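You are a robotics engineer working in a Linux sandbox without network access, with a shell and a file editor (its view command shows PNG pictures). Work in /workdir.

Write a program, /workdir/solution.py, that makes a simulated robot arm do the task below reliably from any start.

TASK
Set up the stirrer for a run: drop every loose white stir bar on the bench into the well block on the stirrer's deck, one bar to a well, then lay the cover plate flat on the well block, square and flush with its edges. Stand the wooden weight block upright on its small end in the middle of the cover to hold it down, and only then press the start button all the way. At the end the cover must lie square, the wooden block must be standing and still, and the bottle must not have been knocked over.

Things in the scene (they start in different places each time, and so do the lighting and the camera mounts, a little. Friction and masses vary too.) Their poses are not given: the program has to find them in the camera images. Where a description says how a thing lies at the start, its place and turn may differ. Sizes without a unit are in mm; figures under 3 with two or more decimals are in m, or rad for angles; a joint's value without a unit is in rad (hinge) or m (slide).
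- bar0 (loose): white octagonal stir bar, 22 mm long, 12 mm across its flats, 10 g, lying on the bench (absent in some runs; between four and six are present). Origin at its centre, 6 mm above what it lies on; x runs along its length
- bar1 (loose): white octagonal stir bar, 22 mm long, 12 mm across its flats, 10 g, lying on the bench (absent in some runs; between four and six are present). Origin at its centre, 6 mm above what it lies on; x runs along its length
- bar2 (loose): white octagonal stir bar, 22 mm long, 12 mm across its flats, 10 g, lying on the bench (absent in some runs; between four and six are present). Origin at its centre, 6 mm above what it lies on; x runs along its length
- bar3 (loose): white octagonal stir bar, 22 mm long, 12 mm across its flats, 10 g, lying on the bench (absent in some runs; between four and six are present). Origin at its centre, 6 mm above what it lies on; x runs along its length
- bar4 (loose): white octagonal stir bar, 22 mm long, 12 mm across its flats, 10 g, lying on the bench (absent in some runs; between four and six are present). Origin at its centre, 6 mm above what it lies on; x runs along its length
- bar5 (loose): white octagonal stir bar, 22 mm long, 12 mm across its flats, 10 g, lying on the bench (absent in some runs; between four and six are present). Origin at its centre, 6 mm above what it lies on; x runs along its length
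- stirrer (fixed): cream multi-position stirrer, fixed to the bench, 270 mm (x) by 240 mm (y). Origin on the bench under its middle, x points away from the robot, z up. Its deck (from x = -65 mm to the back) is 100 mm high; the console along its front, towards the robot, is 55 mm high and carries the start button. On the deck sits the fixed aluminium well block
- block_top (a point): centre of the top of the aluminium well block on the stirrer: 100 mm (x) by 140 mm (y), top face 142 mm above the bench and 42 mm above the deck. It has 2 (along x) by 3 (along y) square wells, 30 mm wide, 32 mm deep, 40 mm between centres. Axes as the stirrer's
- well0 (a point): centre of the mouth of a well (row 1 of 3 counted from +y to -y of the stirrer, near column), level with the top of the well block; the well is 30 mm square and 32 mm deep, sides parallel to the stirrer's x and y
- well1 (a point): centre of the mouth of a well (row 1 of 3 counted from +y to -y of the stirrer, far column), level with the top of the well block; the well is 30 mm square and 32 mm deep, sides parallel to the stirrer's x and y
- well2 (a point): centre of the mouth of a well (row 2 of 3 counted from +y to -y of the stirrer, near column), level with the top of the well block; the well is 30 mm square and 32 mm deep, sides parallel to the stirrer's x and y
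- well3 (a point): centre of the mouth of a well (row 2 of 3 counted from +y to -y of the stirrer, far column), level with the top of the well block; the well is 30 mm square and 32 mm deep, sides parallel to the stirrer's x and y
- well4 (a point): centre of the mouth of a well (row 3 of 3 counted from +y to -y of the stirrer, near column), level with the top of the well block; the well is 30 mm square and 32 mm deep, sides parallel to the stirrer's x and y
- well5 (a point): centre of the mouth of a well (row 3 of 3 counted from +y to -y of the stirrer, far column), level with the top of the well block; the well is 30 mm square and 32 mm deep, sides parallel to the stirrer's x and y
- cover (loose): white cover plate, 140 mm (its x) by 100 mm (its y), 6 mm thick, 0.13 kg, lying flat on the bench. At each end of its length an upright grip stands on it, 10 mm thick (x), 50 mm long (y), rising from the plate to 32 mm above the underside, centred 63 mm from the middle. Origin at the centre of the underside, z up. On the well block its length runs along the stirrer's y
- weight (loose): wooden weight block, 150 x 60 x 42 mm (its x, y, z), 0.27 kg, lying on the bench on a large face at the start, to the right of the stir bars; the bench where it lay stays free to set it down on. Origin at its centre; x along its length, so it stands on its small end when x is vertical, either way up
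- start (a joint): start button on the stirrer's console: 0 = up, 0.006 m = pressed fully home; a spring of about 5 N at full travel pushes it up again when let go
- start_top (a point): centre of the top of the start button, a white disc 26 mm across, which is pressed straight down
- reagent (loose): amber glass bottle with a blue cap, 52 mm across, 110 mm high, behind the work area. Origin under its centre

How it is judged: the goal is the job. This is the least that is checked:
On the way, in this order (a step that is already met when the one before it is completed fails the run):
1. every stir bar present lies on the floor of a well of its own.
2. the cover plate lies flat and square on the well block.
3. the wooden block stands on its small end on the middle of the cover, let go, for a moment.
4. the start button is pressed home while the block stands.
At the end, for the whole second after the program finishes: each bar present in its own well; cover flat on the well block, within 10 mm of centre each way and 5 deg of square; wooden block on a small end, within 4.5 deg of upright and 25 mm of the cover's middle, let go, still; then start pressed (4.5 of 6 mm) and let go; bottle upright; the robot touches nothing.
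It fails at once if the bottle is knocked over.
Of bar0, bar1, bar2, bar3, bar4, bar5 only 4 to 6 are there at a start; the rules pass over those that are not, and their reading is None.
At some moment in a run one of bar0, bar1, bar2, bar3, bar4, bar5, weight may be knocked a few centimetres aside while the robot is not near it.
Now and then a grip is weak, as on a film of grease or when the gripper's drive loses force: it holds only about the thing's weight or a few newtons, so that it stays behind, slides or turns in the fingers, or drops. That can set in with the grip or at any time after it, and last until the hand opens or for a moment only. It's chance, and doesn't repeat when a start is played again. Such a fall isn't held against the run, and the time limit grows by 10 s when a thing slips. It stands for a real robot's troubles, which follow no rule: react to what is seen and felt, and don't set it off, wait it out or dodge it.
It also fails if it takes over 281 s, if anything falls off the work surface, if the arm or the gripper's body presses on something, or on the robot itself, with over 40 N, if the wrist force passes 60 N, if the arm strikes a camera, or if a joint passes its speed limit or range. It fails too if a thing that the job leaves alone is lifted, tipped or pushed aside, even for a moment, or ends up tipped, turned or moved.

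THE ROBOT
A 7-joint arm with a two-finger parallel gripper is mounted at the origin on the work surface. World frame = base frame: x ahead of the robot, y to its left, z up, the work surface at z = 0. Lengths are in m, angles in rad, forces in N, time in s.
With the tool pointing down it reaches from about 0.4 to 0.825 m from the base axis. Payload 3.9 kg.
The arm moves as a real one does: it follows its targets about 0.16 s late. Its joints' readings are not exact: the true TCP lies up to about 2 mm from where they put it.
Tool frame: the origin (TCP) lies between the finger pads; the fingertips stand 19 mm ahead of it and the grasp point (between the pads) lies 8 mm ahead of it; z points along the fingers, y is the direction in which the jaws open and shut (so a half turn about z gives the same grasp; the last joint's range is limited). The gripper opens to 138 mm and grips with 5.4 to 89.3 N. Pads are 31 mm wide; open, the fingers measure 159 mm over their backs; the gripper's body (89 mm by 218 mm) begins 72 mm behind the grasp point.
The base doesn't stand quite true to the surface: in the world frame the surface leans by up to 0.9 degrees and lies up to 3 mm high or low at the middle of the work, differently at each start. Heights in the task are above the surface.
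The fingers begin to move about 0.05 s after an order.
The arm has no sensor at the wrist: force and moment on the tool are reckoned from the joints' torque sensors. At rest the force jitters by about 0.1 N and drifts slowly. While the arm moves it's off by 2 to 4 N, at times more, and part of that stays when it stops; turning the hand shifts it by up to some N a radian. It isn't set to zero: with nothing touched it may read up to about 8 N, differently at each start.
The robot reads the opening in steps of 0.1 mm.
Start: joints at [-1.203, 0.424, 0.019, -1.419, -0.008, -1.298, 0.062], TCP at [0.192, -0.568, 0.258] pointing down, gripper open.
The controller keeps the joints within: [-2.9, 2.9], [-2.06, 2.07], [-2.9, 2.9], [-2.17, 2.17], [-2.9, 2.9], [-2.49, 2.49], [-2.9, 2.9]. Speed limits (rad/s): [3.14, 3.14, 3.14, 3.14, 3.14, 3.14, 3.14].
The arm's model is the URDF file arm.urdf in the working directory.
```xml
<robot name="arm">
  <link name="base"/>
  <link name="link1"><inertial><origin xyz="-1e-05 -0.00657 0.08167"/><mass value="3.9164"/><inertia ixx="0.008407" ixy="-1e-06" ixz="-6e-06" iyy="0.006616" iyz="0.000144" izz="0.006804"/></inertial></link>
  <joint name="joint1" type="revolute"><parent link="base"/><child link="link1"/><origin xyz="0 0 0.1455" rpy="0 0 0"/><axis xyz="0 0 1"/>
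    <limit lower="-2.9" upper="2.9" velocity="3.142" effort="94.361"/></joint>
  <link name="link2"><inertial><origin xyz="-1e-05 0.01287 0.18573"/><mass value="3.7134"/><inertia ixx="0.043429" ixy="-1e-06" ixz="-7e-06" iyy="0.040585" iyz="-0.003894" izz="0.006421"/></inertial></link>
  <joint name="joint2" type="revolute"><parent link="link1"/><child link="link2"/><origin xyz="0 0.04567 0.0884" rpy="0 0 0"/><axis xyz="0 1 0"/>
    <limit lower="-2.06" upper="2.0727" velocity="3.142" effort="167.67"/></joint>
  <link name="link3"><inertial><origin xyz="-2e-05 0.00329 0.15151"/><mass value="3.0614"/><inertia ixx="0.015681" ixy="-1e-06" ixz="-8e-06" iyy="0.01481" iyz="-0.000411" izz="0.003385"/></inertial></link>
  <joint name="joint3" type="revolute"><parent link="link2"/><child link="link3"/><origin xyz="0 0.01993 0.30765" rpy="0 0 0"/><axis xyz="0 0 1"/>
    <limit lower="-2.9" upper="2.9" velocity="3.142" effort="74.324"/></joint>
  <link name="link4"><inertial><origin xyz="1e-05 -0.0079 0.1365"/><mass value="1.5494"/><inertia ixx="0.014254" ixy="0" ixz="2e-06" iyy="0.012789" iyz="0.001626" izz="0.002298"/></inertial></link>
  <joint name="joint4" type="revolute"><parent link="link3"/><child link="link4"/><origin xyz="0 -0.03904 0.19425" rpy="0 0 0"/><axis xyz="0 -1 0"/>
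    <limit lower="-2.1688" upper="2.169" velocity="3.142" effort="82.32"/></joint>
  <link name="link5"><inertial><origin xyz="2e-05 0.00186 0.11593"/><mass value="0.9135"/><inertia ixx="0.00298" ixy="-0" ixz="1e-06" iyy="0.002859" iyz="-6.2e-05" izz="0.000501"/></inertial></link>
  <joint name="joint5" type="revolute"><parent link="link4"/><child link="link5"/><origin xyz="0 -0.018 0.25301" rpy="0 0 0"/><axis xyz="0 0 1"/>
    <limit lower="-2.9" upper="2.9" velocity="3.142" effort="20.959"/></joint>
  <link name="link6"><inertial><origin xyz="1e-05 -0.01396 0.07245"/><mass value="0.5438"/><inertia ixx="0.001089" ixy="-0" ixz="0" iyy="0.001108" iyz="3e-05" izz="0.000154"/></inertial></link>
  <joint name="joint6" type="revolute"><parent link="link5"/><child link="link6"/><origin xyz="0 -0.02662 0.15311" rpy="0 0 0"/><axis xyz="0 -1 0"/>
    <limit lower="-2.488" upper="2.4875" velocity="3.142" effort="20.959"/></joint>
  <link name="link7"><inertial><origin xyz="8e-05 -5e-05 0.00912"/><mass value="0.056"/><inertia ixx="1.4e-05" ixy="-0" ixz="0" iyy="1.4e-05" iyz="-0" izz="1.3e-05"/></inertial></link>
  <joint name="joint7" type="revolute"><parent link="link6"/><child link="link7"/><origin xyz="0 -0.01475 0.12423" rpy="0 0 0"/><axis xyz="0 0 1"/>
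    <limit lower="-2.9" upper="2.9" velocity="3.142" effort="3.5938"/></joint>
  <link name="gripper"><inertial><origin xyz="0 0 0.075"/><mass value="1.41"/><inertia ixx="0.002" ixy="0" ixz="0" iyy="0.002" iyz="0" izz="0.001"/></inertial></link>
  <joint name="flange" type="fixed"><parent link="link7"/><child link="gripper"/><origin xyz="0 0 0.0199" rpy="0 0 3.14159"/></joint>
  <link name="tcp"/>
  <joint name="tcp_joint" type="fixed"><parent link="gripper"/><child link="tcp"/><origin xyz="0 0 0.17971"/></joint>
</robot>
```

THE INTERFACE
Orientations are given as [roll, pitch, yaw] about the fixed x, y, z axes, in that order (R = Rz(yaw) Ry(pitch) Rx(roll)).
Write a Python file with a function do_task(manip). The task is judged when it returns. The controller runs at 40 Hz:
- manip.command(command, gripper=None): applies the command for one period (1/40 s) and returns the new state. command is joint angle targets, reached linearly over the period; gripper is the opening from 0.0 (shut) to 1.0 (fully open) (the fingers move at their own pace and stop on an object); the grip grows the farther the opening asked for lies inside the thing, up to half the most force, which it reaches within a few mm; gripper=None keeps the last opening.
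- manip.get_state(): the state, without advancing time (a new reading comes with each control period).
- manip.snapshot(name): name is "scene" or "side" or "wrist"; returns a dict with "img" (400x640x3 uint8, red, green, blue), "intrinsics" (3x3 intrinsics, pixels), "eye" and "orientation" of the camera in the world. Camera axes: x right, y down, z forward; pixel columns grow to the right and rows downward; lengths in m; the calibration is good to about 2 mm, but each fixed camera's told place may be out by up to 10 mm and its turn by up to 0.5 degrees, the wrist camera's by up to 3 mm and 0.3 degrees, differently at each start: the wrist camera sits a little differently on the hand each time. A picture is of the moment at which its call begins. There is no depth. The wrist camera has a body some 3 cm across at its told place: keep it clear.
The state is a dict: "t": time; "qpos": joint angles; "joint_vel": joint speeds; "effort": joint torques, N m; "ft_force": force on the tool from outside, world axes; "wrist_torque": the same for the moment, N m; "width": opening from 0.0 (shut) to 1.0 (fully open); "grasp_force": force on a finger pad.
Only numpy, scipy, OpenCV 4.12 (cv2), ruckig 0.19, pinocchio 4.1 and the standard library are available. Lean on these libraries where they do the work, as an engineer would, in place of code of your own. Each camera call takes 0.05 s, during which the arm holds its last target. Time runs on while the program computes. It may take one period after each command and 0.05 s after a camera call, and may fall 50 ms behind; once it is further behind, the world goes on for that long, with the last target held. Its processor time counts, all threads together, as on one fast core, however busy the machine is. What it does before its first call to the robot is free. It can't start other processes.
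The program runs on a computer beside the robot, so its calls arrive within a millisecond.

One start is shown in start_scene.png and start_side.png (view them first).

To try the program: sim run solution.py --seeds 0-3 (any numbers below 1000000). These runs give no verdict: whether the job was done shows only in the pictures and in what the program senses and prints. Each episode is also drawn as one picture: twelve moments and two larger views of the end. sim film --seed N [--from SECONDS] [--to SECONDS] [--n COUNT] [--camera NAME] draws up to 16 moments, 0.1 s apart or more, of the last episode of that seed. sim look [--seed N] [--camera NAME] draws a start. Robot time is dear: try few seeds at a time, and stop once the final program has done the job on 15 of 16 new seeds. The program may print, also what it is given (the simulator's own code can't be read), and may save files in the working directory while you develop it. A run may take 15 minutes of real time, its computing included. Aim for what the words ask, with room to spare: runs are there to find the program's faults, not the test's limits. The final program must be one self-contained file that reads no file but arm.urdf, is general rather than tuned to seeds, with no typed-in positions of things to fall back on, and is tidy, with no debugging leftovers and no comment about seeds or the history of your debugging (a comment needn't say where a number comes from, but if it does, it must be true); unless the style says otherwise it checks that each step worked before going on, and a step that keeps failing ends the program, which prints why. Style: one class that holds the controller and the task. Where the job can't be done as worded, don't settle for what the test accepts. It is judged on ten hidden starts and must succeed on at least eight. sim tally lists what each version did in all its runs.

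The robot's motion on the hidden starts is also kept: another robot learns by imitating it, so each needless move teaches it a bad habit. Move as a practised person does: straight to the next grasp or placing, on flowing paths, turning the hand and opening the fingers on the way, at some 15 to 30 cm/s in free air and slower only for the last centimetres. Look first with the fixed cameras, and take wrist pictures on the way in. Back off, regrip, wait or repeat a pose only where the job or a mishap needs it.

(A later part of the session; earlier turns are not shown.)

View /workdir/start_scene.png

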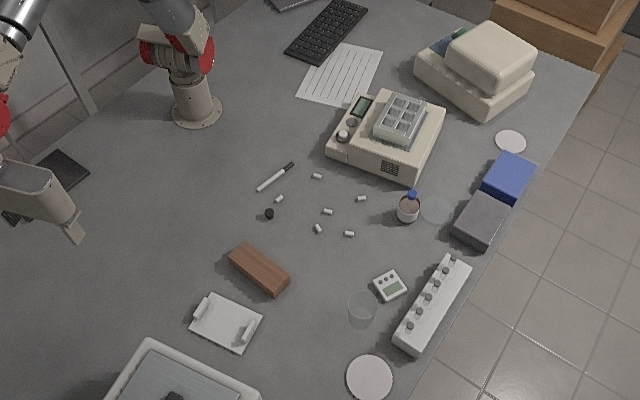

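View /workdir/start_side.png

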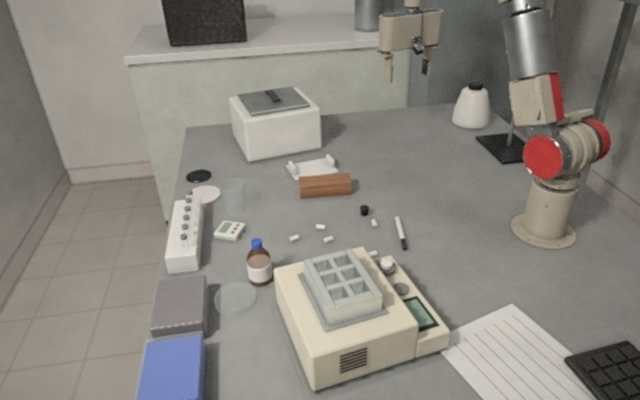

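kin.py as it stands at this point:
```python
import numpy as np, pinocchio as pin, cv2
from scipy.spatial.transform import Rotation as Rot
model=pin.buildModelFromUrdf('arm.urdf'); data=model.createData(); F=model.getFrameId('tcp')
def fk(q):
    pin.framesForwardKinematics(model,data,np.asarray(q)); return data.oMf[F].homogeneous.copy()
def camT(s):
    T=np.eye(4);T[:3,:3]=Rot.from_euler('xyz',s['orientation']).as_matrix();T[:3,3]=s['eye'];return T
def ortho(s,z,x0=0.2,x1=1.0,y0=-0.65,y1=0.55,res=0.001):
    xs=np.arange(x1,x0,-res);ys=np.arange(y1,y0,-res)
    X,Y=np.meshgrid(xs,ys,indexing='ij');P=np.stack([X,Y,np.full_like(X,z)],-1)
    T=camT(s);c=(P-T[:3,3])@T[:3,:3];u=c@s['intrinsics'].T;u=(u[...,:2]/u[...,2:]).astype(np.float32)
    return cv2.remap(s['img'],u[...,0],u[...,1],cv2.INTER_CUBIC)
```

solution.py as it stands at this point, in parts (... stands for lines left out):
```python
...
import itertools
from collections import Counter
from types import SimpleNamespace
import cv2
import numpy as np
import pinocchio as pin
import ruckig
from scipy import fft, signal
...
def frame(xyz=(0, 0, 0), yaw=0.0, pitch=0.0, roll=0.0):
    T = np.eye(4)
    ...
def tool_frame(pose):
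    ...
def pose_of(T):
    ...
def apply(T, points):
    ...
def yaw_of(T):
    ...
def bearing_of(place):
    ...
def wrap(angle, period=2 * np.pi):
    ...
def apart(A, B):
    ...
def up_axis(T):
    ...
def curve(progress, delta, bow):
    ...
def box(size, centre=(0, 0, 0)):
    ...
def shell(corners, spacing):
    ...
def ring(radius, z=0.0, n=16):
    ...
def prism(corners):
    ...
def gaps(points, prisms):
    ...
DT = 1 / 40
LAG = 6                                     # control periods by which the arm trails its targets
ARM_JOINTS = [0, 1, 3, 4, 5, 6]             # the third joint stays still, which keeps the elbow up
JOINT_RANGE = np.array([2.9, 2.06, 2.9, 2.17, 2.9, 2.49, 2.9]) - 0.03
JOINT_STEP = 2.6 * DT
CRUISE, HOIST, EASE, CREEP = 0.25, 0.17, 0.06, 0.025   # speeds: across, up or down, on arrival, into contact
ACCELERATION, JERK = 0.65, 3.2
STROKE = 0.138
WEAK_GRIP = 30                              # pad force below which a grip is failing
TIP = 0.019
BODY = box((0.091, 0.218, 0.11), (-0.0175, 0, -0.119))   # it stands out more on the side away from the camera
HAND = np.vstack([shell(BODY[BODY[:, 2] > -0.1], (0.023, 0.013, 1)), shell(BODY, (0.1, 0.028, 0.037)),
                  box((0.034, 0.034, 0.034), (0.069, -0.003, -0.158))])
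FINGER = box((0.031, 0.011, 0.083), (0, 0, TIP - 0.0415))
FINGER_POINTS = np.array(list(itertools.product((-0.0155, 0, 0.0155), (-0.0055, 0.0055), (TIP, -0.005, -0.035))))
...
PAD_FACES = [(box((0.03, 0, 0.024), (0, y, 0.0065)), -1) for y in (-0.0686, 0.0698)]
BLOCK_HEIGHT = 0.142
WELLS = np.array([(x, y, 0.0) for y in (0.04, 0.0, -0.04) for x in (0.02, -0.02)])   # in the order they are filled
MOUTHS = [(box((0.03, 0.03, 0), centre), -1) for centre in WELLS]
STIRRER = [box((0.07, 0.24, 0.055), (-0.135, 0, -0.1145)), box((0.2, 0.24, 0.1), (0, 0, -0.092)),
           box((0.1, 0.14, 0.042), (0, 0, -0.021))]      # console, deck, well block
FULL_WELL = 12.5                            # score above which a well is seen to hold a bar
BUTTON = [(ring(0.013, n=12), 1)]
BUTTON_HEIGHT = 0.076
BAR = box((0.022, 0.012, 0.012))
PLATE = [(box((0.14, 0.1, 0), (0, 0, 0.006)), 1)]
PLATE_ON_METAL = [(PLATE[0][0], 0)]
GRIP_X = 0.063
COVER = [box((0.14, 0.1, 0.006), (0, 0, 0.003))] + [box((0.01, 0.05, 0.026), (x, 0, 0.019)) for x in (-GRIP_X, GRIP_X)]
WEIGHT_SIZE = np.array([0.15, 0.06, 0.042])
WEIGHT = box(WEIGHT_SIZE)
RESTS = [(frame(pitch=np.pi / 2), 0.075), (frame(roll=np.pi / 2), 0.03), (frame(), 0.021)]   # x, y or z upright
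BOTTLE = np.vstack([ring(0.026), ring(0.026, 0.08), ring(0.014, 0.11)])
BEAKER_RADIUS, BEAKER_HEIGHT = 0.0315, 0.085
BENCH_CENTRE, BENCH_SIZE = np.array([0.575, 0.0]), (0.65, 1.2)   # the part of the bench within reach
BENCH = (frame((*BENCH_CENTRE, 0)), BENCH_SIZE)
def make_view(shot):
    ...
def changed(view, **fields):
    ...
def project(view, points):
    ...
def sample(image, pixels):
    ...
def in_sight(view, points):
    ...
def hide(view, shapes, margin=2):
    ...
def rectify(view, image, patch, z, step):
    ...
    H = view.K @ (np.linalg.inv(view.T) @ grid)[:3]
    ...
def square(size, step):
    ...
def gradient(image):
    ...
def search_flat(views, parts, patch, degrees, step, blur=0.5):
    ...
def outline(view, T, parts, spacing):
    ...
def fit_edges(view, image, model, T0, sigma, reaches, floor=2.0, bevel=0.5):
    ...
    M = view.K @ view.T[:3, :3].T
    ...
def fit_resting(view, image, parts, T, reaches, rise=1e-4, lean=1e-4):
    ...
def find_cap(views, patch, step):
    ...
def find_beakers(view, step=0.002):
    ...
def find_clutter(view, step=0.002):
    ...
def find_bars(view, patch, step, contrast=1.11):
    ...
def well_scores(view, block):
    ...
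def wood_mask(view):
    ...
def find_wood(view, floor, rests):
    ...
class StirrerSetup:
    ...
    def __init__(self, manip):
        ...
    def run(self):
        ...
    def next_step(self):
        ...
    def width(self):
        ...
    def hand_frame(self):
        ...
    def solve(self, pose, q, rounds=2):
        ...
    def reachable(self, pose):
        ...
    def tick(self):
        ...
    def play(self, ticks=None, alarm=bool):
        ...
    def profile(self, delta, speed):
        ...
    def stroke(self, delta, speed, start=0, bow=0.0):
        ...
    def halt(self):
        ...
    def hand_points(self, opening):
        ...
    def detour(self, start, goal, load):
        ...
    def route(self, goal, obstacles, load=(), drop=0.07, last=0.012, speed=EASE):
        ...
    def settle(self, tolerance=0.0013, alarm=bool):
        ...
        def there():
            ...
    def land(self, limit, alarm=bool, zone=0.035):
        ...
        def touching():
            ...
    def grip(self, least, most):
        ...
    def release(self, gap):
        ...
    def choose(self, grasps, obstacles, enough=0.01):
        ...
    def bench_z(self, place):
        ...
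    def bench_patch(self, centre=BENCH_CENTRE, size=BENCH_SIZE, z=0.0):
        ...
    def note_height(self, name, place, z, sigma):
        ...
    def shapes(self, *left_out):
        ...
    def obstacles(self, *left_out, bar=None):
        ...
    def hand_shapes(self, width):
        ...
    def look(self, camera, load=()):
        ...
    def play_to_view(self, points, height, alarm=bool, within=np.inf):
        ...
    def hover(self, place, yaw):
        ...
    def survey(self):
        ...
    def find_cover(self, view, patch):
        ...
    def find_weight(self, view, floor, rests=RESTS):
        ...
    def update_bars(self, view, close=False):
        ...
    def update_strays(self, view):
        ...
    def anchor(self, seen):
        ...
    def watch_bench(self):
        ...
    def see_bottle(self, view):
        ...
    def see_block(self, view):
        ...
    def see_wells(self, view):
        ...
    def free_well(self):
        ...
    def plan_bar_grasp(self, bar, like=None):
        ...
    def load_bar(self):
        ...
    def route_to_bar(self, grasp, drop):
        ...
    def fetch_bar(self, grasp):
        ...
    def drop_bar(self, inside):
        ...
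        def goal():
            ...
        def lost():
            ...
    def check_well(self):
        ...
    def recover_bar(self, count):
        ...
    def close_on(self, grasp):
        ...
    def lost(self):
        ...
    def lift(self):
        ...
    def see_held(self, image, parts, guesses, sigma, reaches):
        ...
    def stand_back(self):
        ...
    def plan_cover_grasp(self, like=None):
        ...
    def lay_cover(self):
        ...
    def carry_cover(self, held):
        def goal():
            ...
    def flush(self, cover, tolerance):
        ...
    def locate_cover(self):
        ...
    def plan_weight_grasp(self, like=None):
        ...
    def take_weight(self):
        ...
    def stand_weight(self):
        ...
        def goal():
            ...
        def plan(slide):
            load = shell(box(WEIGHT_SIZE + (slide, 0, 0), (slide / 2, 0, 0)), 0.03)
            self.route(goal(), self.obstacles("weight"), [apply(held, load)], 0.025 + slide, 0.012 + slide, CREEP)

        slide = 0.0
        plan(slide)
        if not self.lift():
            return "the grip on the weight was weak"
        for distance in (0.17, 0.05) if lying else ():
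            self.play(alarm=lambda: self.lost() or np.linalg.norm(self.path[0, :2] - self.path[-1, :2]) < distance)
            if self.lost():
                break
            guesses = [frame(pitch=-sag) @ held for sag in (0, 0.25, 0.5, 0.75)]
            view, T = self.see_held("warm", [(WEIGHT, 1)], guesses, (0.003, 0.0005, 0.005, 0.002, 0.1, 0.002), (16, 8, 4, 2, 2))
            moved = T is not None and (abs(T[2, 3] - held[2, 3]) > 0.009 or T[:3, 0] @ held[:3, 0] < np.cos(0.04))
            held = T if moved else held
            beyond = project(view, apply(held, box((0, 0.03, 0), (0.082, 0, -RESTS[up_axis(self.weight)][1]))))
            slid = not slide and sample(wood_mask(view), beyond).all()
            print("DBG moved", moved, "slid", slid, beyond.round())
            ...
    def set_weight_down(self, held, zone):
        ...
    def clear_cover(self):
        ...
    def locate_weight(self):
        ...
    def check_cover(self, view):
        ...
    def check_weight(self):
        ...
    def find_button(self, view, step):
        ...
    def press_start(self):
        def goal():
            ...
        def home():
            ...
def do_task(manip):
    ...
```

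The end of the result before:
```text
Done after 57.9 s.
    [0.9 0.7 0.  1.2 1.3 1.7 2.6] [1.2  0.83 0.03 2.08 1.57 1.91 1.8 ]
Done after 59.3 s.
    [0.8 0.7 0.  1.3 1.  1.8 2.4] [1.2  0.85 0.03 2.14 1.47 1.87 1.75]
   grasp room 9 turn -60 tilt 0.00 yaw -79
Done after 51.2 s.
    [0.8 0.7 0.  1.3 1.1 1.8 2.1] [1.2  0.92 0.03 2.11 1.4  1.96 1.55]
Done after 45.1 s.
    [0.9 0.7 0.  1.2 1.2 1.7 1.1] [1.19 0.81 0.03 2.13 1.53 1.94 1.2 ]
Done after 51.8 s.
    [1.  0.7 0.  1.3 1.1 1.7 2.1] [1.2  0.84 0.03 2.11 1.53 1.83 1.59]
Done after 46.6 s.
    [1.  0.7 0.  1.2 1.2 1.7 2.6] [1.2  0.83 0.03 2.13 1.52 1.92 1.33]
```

```bash
cd /workdir && python - <<'E'
s=open('tail.py').read()
a='''            beyond = project(view, apply(held, box((0, 0.03, 0), (0.082, 0, -RESTS[up_axis(self.weight)][1]))))
            slid = not slide and sample(wood_mask(view), beyond).all()
'''
b='''            face = held[:3, 3] - RESTS[up_axis(self.weight)][1] * np.cross(held[:3, 0], (0, 1, 0))
            beyond = project(view, face + 0.082 * held[:3, 0] + box((0, 0.024, 0)))
            slid = not slide and sample(wood_mask(view), beyond).all()
'''
assert a in s
open('tail.py','w').write(s.replace(a,b))
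E
cat >> fake.py <<'E'
k=np.argmax(np.abs(Q[:,3]));from kin import fk
print('   q4 max at',k/40,fk(Q[k])[:3,3].round(3),Q[k].round(2))
E
cat head.py tail.py > solution.py; export OPENBLAS_NUM_THREADS=1; for s in $(seq 0 23); do python fake.py $s | tr '\n' ' '; echo; done
```

```text
Done after 57.9 s.     [0.9 0.7 0.  1.2 1.3 1.7 2.6] [1.2  0.83 0.03 2.08 1.57 1.91 1.8 ]    q4 max at 16.175 [0.458 0.019 0.011] [ 0.09  0.49  0.03 -2.08 -0.02 -0.57 -0.54] 
Done after 54.1 s.     [1.  0.7 0.  1.3 1.  1.8 2.6] [1.2  0.94 0.03 2.11 1.38 1.99 1.98]    q4 max at 3.475 [ 0.377 -0.203  0.013] [-0.63  0.47  0.03 -2.11  0.42 -0.62 -1.98] 
   grasp room 12 turn -75 tilt -0.45 yaw 34 Done after 52.9 s.     [0.9 0.7 0.  1.2 1.4 1.7 2.6] [1.19 0.79 0.03 2.02 1.53 1.96 1.35]    q4 max at 28.925 [ 0.466 -0.126  0.011] [-0.22  0.52  0.03 -2.02 -0.02 -0.6   0.9 ] 
   grasp room 17 turn -15 tilt 0.00 yaw 117 Done after 52.3 s.     [0.8 0.6 0.  1.3 1.  1.8 2.4] [1.2  0.87 0.03 2.14 1.39 1.96 1.97]    q4 max at 3.7 [ 0.415 -0.134  0.01 ] [-0.26  0.46  0.03 -2.14 -0.02 -0.54 -0.11] 
Done after 55.8 s.     [0.9 0.6 0.  1.2 1.3 1.7 1.5] [1.2  0.81 0.03 2.02 1.55 1.86 1.56]    q4 max at 10.2 [0.482 0.035 0.011] [ 0.12  0.52  0.03 -2.02 -0.02 -0.61  1.56] 
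   grasp room 10 turn 0 tilt -0.62 yaw 68 Done after 51.5 s.     [1.2 0.9 0.  1.5 1.7 1.7 2.6] [1.2  0.84 0.03 1.98 1.5  1.83 2.25]    q4 max at 10.375 [0.526 0.06  0.017] [-0.24  0.61  0.03 -1.98  1.01 -0.72 -2.25] 
Done after 59.3 s.     [0.8 0.7 0.  1.3 1.  1.8 2.4] [1.2  0.85 0.03 2.14 1.47 1.87 1.75]    q4 max at 22.475 [ 0.434 -0.008  0.017] [ 0.04  0.45  0.03 -2.14 -0.02 -0.56  0.84] 
   grasp room 9 turn -75 tilt 0.00 yaw -3    grasp room 10 turn -30 tilt 0.45 yaw -76 Done after 47.0 s.     [0.8 0.8 0.  1.3 0.9 1.7 1.4] [1.2  0.9  0.03 2.06 1.54 1.76 1.15]    q4 max at 16.025 [0.467 0.043 0.011] [ 0.14  0.5   0.03 -2.06 -0.02 -0.59 -0.26] 
   grasp room 9 turn -60 tilt 0.00 yaw -79 Done after 51.2 s.     [0.8 0.7 0.  1.3 1.1 1.8 2.1] [1.2  0.92 0.03 2.11 1.4  1.96 1.55]    q4 max at 16.4 [0.449 0.005 0.011] [ 0.06  0.48  0.03 -2.11 -0.02 -0.56  0.26] 
   grasp room 14 turn -30 tilt 0.00 yaw 35 Done after 59.1 s.     [0.9 0.8 0.  1.2 0.9 1.3 2. ] [1.2  0.93 0.03 2.11 1.39 2.05 1.6 ]    q4 max at 21.7 [0.446 0.018 0.011] [ 0.09  0.47  0.03 -2.11 -0.02 -0.56 -0.6 ] 
   grasp room 9 turn 15 tilt -0.45 yaw 46 Done after 51.4 s.     [1.  0.9 0.  1.5 1.1 1.7 2.6] [1.21 0.84 0.03 2.02 1.53 2.   1.58]    q4 max at 15.775 [0.474 0.092 0.011] [ 0.24  0.52  0.03 -2.02 -0.02 -0.6   0.12] 
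Done after 48.0 s.     [0.8 0.7 0.  1.3 1.  1.8 2.3] [1.2  0.91 0.03 2.13 1.39 2.   1.48]    q4 max at 16.85 [ 0.438 -0.043  0.011] [-0.04  0.47  0.03 -2.13 -0.02 -0.55  0.95] 
Done after 45.1 s.     [0.9 0.7 0.  1.2 1.2 1.7 1.1] [1.19 0.81 0.03 2.13 1.53 1.94 1.2 ]    q4 max at 10.225 [0.44  0.027 0.011] [ 0.11  0.47  0.03 -2.13 -0.02 -0.55 -0.02] 
Done after 51.8 s.     [1.  0.7 0.  1.3 1.1 1.7 2.1] [1.2  0.84 0.03 2.11 1.53 1.83 1.59]    q4 max at 16.35 [0.448 0.014 0.011] [ 0.08  0.48  0.03 -2.11 -0.02 -0.56  0.4 ] 
   grasp room 10 turn 75 tilt -0.62 yaw 41    grasp room 20 turn 30 tilt -0.25 yaw 39 Done after 57.8 s.     [0.9 0.7 0.  1.3 1.6 1.8 2.6] [1.2  0.94 0.03 2.08 1.41 2.   2.34]    q4 max at 3.975 [ 0.437 -0.115  0.014] [-0.05  0.52  0.03 -2.08 -0.38 -0.69  2.34] 
Done after 46.5 s.     [1.2 0.7 0.  1.2 1.2 1.7 2.6] [1.2  0.8  0.03 2.13 1.57 1.89 1.98]    q4 max at 3.8 [ 0.425 -0.111  0.011] [-0.2   0.47  0.03 -2.13 -0.02 -0.55  0.75] 
Done after 55.5 s.     [0.8 0.8 0.  1.3 1.1 1.7 2.4] [1.2  0.85 0.03 2.13 1.48 2.   1.53]    q4 max at 10.2 [0.438 0.029 0.011] [ 0.12  0.46  0.03 -2.13 -0.02 -0.55 -1.02] 
Done after 52.1 s.     [1.  0.8 0.  1.3 1.  1.7 2.6] [1.2  0.83 0.03 2.11 1.51 1.95 1.92]    q4 max at 10.275 [0.425 0.083 0.014] [ 0.05  0.47  0.03 -2.11  0.43 -0.6  -1.92] 
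   grasp room 18 turn 15 tilt -0.25 yaw 36 Done after 57.1 s.     [0.9 0.7 0.  1.2 1.2 1.7 2.6] [1.2  0.8  0.03 2.05 1.56 1.74 1.64]    q4 max at 3.6 [ 0.437 -0.175  0.01 ] [-0.33  0.5   0.03 -2.05 -0.02 -0.59 -0.96] 
Done after 54.6 s.     [0.8 0.9 0.  1.6 1.1 1.6 2.6] [1.19 0.84 0.03 2.01 1.58 2.   2.05]    q4 max at 10.075 [0.484 0.035 0.011] [ 0.12  0.52  0.03 -2.01 -0.02 -0.61 -1.11] 
Done after 52.6 s.     [1.  0.6 0.  1.3 1.1 1.8 2.6] [1.19 0.87 0.03 2.07 1.43 1.92 1.87]    q4 max at 3.625 [ 0.429 -0.173  0.01 ] [-0.33  0.5   0.03 -2.07 -0.02 -0.58  0.23] 
Done after 46.6 s.     [1.  0.7 0.  1.2 1.2 1.7 2.6] [1.2  0.83 0.03 2.13 1.52 1.92 1.33]    q4 max at 3.825 [ 0.426 -0.112  0.011] [-0.2   0.47  0.03 -2.13 -0.02 -0.55  0.31] 
Done after 58.7 s.     [0.9 0.6 0.  1.3 0.9 1.8 2. ] [1.2  0.88 0.03 2.07 1.39 1.91 1.4 ]    q4 max at 28.475 [ 0.42  -0.074  0.014] [ 0.01  0.52  0.03 -2.07 -0.28 -0.75 -0.55] 
Done after 44.8 s.     [0.9 0.7 0.  1.2 1.3 1.7 2.3] [1.2  0.8  0.03 2.14 1.56 1.84 1.31]    q4 max at 35.9 [ 0.424 -0.089  0.029] [-0.15  0.42  0.03 -2.14 -0.02 -0.59 -0.22]
```

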